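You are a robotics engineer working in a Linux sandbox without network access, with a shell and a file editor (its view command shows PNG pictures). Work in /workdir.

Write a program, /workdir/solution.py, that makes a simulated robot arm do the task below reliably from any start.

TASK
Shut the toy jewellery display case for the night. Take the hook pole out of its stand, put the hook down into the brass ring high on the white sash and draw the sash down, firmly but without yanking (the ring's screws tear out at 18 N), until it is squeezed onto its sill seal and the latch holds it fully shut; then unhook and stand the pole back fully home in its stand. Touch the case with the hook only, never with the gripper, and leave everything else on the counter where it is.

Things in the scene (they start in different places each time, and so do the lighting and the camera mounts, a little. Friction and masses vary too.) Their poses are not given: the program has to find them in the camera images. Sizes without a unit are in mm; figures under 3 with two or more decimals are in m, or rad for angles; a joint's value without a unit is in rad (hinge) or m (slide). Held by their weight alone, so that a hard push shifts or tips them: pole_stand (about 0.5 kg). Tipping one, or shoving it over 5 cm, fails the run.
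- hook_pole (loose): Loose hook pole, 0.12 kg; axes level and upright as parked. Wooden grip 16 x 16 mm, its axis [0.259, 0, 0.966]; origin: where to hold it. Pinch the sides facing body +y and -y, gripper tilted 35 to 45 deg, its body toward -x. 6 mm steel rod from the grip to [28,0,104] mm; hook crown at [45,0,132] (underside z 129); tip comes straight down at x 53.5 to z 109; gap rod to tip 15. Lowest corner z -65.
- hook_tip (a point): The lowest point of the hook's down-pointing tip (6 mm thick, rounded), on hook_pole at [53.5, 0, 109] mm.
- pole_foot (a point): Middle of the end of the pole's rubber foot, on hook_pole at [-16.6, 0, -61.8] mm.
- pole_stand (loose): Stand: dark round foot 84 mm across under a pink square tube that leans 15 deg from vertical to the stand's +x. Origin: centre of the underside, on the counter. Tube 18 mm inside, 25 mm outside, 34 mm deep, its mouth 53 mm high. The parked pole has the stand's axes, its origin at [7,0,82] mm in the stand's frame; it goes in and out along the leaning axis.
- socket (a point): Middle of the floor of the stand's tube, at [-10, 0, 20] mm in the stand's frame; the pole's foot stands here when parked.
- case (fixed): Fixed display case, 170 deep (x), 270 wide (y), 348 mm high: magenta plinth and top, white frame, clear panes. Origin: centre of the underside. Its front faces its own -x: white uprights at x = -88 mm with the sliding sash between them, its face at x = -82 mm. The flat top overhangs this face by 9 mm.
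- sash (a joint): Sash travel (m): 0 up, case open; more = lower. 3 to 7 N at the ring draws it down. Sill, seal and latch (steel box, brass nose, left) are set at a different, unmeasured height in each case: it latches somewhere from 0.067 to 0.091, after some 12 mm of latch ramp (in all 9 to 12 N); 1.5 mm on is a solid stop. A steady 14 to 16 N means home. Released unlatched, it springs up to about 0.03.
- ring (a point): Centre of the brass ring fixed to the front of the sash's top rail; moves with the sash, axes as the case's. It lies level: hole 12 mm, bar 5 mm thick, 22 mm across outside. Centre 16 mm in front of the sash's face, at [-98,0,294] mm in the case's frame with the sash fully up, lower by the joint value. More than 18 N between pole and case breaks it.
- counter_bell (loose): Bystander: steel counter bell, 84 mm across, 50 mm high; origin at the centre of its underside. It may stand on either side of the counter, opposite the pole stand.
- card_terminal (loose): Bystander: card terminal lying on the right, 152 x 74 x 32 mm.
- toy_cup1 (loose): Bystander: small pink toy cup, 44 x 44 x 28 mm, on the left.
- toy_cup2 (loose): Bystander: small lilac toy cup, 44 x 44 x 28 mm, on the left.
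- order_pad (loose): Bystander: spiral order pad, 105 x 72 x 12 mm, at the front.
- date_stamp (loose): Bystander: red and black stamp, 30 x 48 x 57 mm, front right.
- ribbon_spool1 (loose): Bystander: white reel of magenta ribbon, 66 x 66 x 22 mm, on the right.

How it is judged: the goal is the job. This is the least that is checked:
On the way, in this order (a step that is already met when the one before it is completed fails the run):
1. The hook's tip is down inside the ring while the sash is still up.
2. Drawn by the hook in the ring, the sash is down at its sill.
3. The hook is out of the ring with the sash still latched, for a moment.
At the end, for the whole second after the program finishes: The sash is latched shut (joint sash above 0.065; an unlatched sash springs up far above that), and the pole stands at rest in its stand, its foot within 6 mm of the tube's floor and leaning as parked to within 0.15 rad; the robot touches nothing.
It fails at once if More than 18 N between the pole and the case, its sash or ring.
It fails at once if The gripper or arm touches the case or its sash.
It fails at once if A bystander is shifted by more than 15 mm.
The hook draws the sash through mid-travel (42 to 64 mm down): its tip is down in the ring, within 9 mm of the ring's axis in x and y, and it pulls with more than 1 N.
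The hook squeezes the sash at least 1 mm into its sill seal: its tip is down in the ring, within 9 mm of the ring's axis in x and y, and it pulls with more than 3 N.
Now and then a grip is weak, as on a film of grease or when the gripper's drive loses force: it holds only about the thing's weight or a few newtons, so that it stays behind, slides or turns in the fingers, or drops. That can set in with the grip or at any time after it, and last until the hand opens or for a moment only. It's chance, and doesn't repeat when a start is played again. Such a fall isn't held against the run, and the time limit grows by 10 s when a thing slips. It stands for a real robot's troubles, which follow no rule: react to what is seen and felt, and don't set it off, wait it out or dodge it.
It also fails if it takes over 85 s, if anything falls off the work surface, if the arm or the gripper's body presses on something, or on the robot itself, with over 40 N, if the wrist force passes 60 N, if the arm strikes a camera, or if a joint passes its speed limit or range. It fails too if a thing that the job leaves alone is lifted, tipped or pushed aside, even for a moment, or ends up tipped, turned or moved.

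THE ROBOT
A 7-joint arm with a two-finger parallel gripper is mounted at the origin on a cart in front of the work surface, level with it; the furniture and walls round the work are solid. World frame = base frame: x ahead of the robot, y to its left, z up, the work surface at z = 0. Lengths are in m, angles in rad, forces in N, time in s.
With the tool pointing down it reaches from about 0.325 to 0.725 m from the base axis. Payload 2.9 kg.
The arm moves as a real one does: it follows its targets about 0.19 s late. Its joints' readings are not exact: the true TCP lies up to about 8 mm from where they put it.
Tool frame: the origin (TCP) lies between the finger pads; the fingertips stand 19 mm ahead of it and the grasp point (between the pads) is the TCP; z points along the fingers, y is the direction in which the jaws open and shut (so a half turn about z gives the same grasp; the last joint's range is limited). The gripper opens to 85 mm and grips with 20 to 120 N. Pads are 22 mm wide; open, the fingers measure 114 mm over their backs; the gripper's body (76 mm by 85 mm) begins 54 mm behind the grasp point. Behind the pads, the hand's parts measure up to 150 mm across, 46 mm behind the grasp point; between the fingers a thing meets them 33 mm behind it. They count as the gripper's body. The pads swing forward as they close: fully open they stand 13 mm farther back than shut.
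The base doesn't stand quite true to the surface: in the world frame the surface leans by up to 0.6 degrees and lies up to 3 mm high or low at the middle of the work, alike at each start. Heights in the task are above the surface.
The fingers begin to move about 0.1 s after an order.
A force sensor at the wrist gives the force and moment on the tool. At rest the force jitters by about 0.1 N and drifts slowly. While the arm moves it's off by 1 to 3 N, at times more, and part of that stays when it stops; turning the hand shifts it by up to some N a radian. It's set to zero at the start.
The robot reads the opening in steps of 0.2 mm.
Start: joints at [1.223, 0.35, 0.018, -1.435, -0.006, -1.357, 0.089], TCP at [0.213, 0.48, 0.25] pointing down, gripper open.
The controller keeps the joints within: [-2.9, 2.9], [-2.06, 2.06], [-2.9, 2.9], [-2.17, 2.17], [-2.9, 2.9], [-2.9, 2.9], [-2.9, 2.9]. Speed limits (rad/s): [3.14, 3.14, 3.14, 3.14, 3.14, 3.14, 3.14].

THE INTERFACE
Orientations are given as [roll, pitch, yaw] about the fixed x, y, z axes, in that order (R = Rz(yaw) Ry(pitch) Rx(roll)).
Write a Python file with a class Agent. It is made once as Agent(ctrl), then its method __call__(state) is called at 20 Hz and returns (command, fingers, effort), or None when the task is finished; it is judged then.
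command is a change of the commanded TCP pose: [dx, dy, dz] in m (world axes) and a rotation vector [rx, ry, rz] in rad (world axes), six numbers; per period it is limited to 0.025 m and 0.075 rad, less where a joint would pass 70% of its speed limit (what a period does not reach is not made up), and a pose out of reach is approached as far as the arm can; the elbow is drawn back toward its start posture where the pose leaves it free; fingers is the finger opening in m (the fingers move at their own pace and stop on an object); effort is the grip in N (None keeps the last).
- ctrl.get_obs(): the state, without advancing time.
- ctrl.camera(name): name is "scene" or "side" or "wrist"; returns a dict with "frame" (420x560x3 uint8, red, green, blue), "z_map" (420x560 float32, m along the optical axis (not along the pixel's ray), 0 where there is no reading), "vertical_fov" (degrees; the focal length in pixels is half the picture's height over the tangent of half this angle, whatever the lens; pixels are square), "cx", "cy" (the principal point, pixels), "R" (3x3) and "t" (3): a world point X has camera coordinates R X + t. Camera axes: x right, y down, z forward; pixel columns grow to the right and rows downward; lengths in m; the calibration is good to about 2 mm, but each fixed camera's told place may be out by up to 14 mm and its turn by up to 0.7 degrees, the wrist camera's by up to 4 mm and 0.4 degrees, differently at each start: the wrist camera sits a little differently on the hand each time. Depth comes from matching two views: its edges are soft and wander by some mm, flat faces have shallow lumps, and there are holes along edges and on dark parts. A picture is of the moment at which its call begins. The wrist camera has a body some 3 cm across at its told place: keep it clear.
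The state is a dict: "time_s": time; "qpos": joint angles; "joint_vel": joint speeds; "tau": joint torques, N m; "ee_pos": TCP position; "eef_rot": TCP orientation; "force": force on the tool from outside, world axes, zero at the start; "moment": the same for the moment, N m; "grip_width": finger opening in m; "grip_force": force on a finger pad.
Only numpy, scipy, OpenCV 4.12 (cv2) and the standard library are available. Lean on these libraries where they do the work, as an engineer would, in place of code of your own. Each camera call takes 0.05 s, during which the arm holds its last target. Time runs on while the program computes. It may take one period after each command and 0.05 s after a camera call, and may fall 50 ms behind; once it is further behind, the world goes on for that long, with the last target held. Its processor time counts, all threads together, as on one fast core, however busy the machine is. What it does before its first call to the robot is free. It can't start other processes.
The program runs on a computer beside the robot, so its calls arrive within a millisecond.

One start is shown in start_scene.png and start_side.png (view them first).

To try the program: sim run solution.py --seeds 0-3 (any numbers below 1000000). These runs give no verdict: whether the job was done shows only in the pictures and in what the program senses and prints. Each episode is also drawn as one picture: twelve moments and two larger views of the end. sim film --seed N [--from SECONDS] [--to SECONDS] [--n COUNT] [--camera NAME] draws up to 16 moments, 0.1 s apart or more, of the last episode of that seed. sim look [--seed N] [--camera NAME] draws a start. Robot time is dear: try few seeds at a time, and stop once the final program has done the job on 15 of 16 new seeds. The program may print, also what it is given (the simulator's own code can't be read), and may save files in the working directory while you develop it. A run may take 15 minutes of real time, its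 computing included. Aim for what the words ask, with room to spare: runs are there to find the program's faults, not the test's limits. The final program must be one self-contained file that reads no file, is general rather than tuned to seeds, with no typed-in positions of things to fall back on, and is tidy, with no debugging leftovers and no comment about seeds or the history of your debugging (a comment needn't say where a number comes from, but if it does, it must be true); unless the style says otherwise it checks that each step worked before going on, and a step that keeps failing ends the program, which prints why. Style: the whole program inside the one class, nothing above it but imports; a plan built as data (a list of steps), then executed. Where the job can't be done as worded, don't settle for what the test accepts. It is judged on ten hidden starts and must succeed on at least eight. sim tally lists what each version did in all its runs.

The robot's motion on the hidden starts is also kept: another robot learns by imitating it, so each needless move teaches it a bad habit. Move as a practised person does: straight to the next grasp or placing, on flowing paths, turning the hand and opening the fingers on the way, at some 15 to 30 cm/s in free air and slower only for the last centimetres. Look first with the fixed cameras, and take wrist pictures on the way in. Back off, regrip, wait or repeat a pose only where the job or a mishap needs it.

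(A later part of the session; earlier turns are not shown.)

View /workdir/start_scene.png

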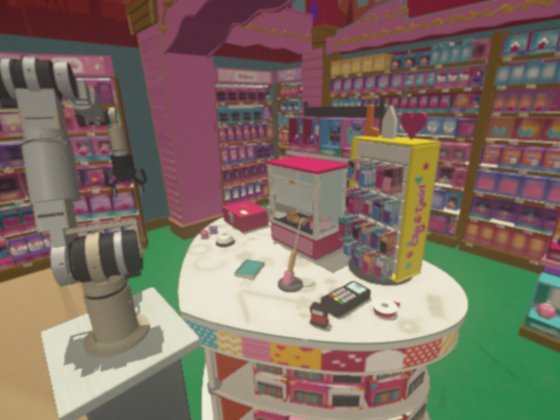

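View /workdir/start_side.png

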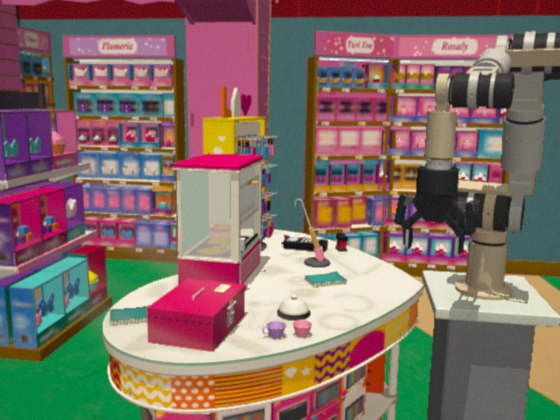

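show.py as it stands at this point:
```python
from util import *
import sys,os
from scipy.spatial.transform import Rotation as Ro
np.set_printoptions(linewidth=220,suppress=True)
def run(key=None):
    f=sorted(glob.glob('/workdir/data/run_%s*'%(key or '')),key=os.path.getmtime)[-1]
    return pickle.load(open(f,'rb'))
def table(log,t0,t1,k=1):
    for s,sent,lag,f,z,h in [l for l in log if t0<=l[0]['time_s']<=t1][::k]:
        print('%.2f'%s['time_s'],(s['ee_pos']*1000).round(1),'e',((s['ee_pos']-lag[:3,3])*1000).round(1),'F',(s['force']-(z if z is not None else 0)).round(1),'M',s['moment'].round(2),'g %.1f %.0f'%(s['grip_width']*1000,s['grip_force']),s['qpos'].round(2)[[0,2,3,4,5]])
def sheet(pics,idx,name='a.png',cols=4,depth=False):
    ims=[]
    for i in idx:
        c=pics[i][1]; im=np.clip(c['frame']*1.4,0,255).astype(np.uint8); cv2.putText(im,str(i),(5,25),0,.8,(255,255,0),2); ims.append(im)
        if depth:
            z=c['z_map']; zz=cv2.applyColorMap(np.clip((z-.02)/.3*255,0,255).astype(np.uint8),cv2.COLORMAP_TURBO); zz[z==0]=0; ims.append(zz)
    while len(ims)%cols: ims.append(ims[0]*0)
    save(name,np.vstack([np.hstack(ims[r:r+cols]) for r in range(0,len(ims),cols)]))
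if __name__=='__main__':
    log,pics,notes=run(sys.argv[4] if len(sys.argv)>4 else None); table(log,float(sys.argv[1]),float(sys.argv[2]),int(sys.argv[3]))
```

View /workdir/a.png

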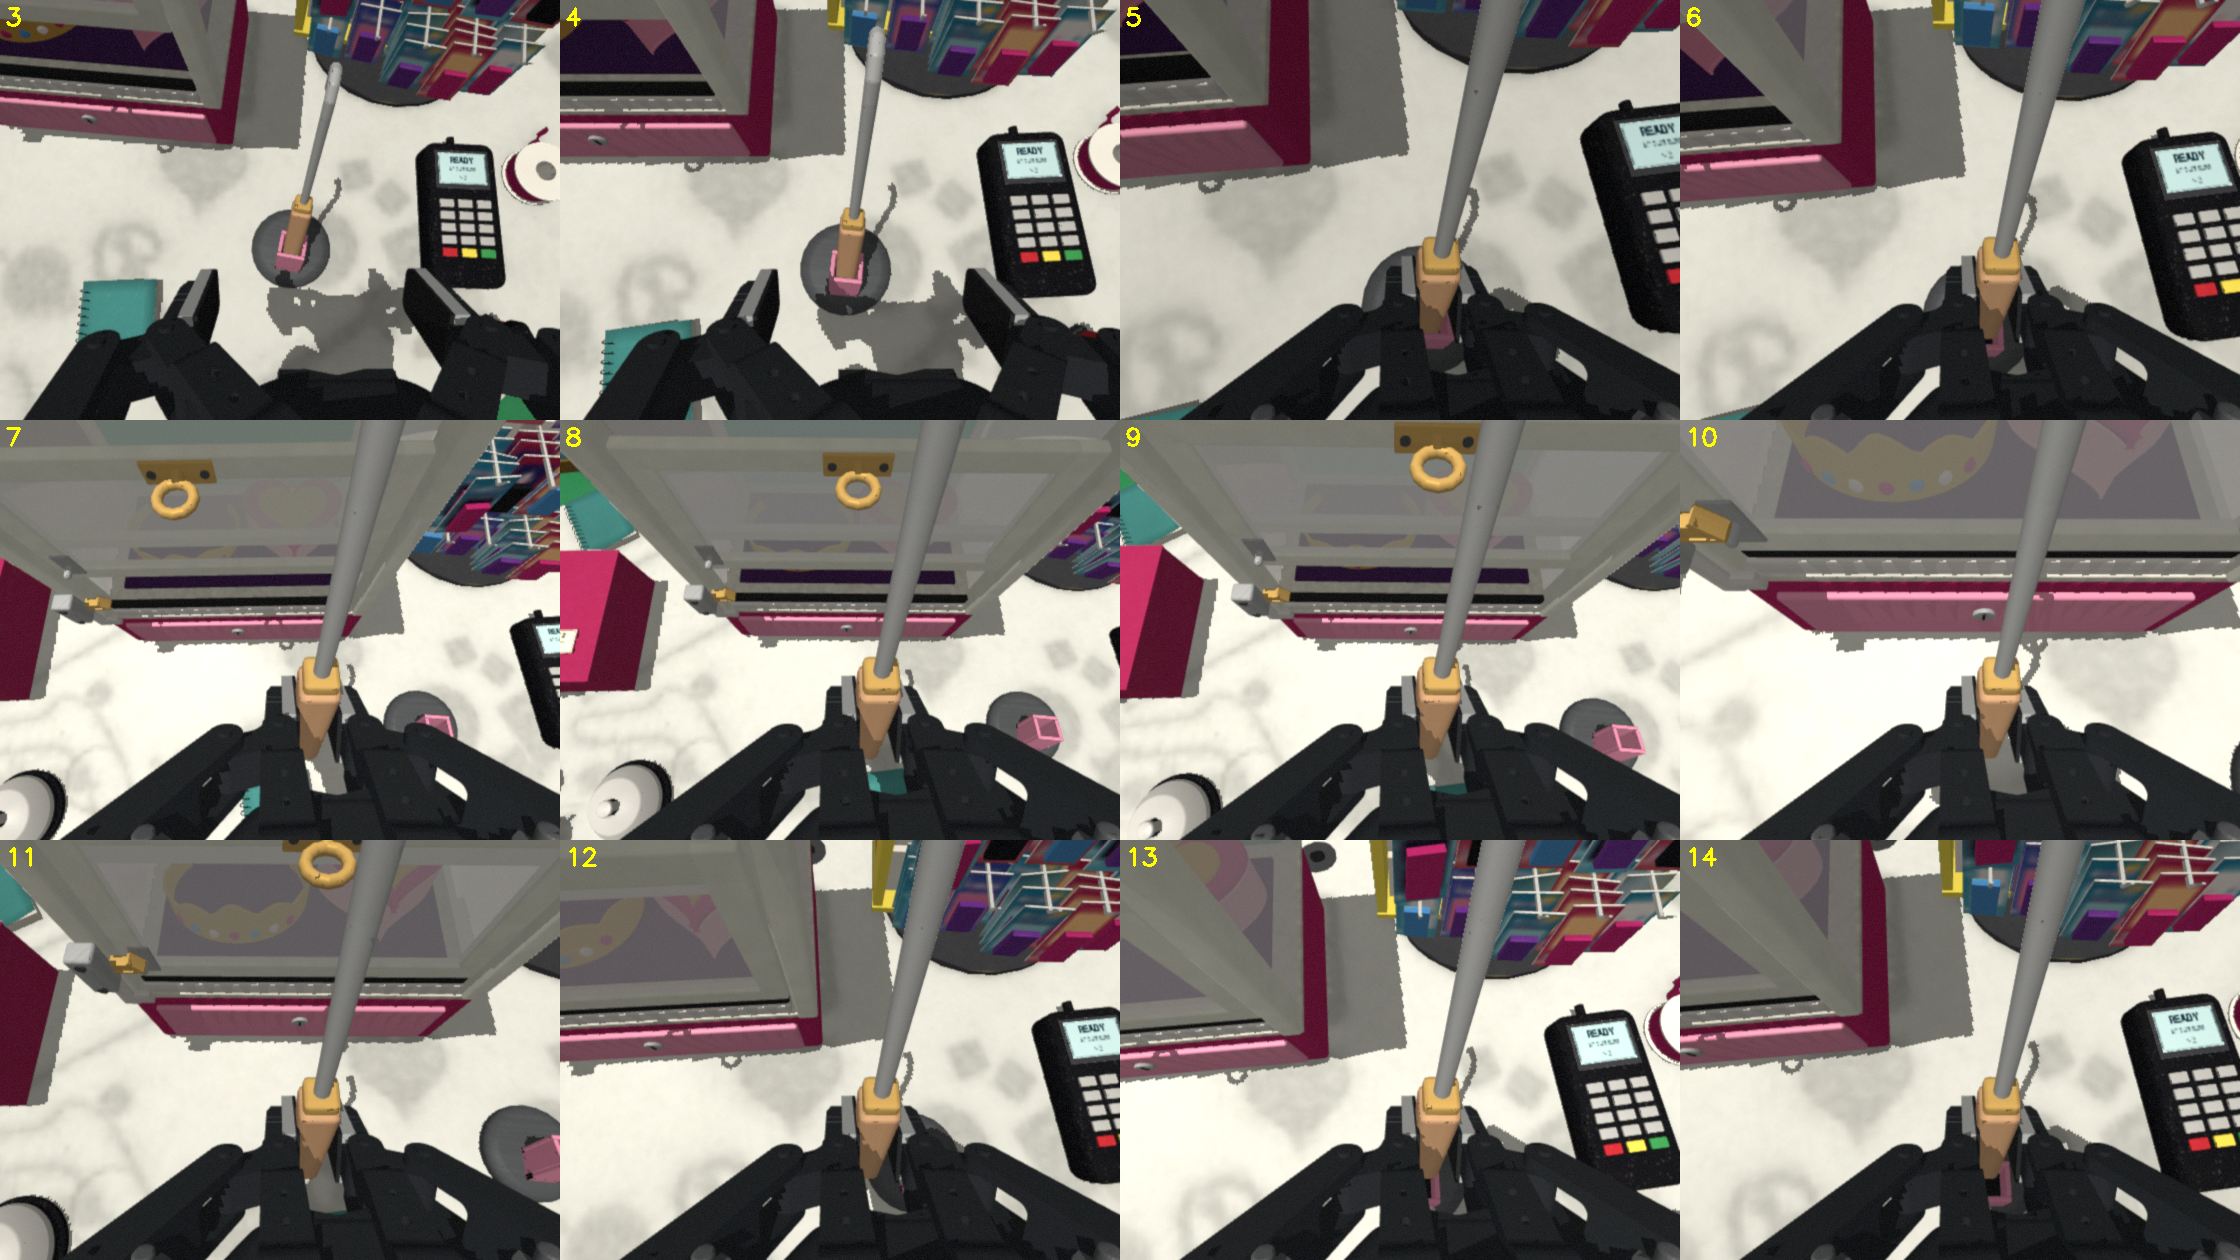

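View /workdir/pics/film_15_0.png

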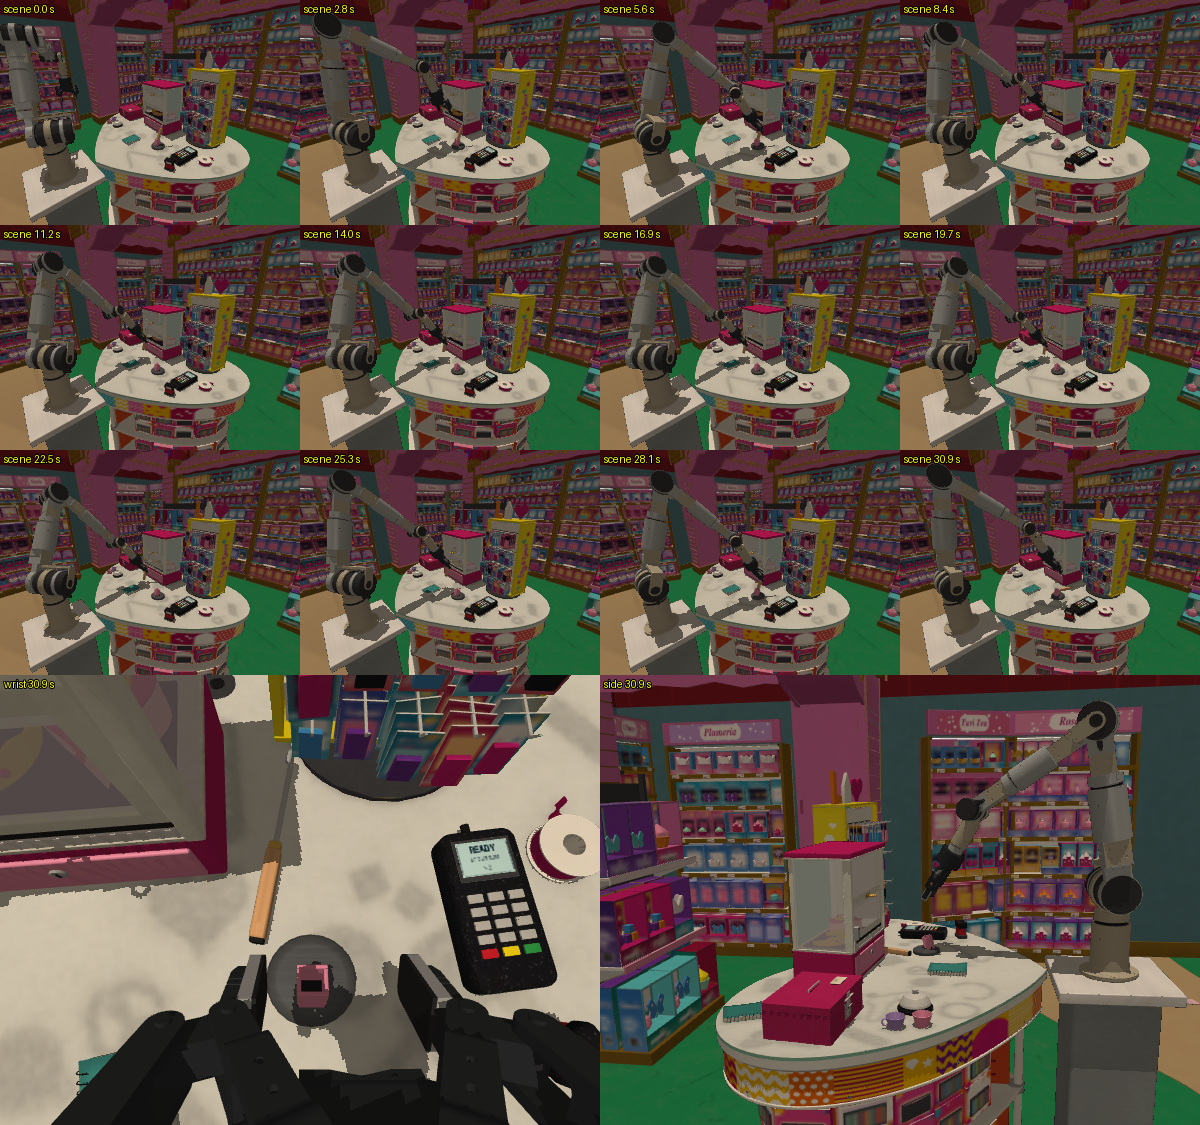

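```bash
cd /workdir; python3 - <<'E'
from show import *
log,pics,notes=run()
ims=[]
for i in (4,5,6,12,13,14):
    c=pics[i][1]; sl=np.s_[230:390,270:370] if i>4 else np.s_[200:360,235:335]
    z=c['z_map'][sl]; zz=cv2.applyColorMap(np.clip((z-.08)/.22*255,0,255).astype(np.uint8),cv2.COLORMAP_TURBO); zz[z==0]=0
    ims.append(cv2.resize(np.vstack([np.clip(c['frame'][sl]*1.6,0,255).astype(np.uint8),zz]),None,fx=3.5,fy=3.5,interpolation=cv2.INTER_NEAREST))
save('a.png',np.hstack(ims))
# moment reference
for t0,t1,a,b in ((9.2,9.6,22.2,22.6),(9.2,9.6,17,18),(9.2,9.6,13,15),(27.3,27.7,28.1,28.23),(27.3,27.7,27.9,27.95)):
    g=lambda a,b,k:np.mean([l[0][k] for l in log if a<=l[0]['time_s']<=b],0)
    F=g(a,b,'force')-g(t0,t1,'force'); M=g(a,b,'moment')-g(t0,t1,'moment'); R=Ro.from_euler('xyz',g(a,b,'eef_rot')).as_matrix() if 0 else Ro.from_euler('xyz',[l[0] for l in log if a<=l[0]['time_s']][0]['eef_rot']).as_matrix()
    F=R.T@F;M=R.T@M; held=log[-1][5]; pt=held@(np.array([.045,0,.129,1]) if t0<10 else np.array([-.0166+.0077,0,-.0618-.002,1]))
    Mres=M-np.cross(pt[:3],F); print(F.round(2),M.round(3),'d',Mres[1]/F[0],Mres.round(3))
E
```

View /workdir/a.png

```text
[13.25 -0.6  -9.9 ] [ 0.026  2.445 -0.026] d 0.1785075769840915 [0.07  2.365 0.036]
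[ 8.3  -0.42 -5.67] [ 0.034  1.515 -0.056] d 0.18355543659269535 [ 0.064  1.524 -0.012]
[ 5.66 -0.41 -2.46] [ 0.036  0.869 -0.043] d 0.18192716277378382 [0.067 1.029 0.   ]
[  6.35  -1.03 -23.27] [0.23  0.297 0.05 ] d 0.16941534059965938 [0.203 1.076 0.009]
[ 3.11  0.11 -9.63] [0.043 0.22  0.017] d 0.16671866024689258 [0.058 0.519 0.025]
```

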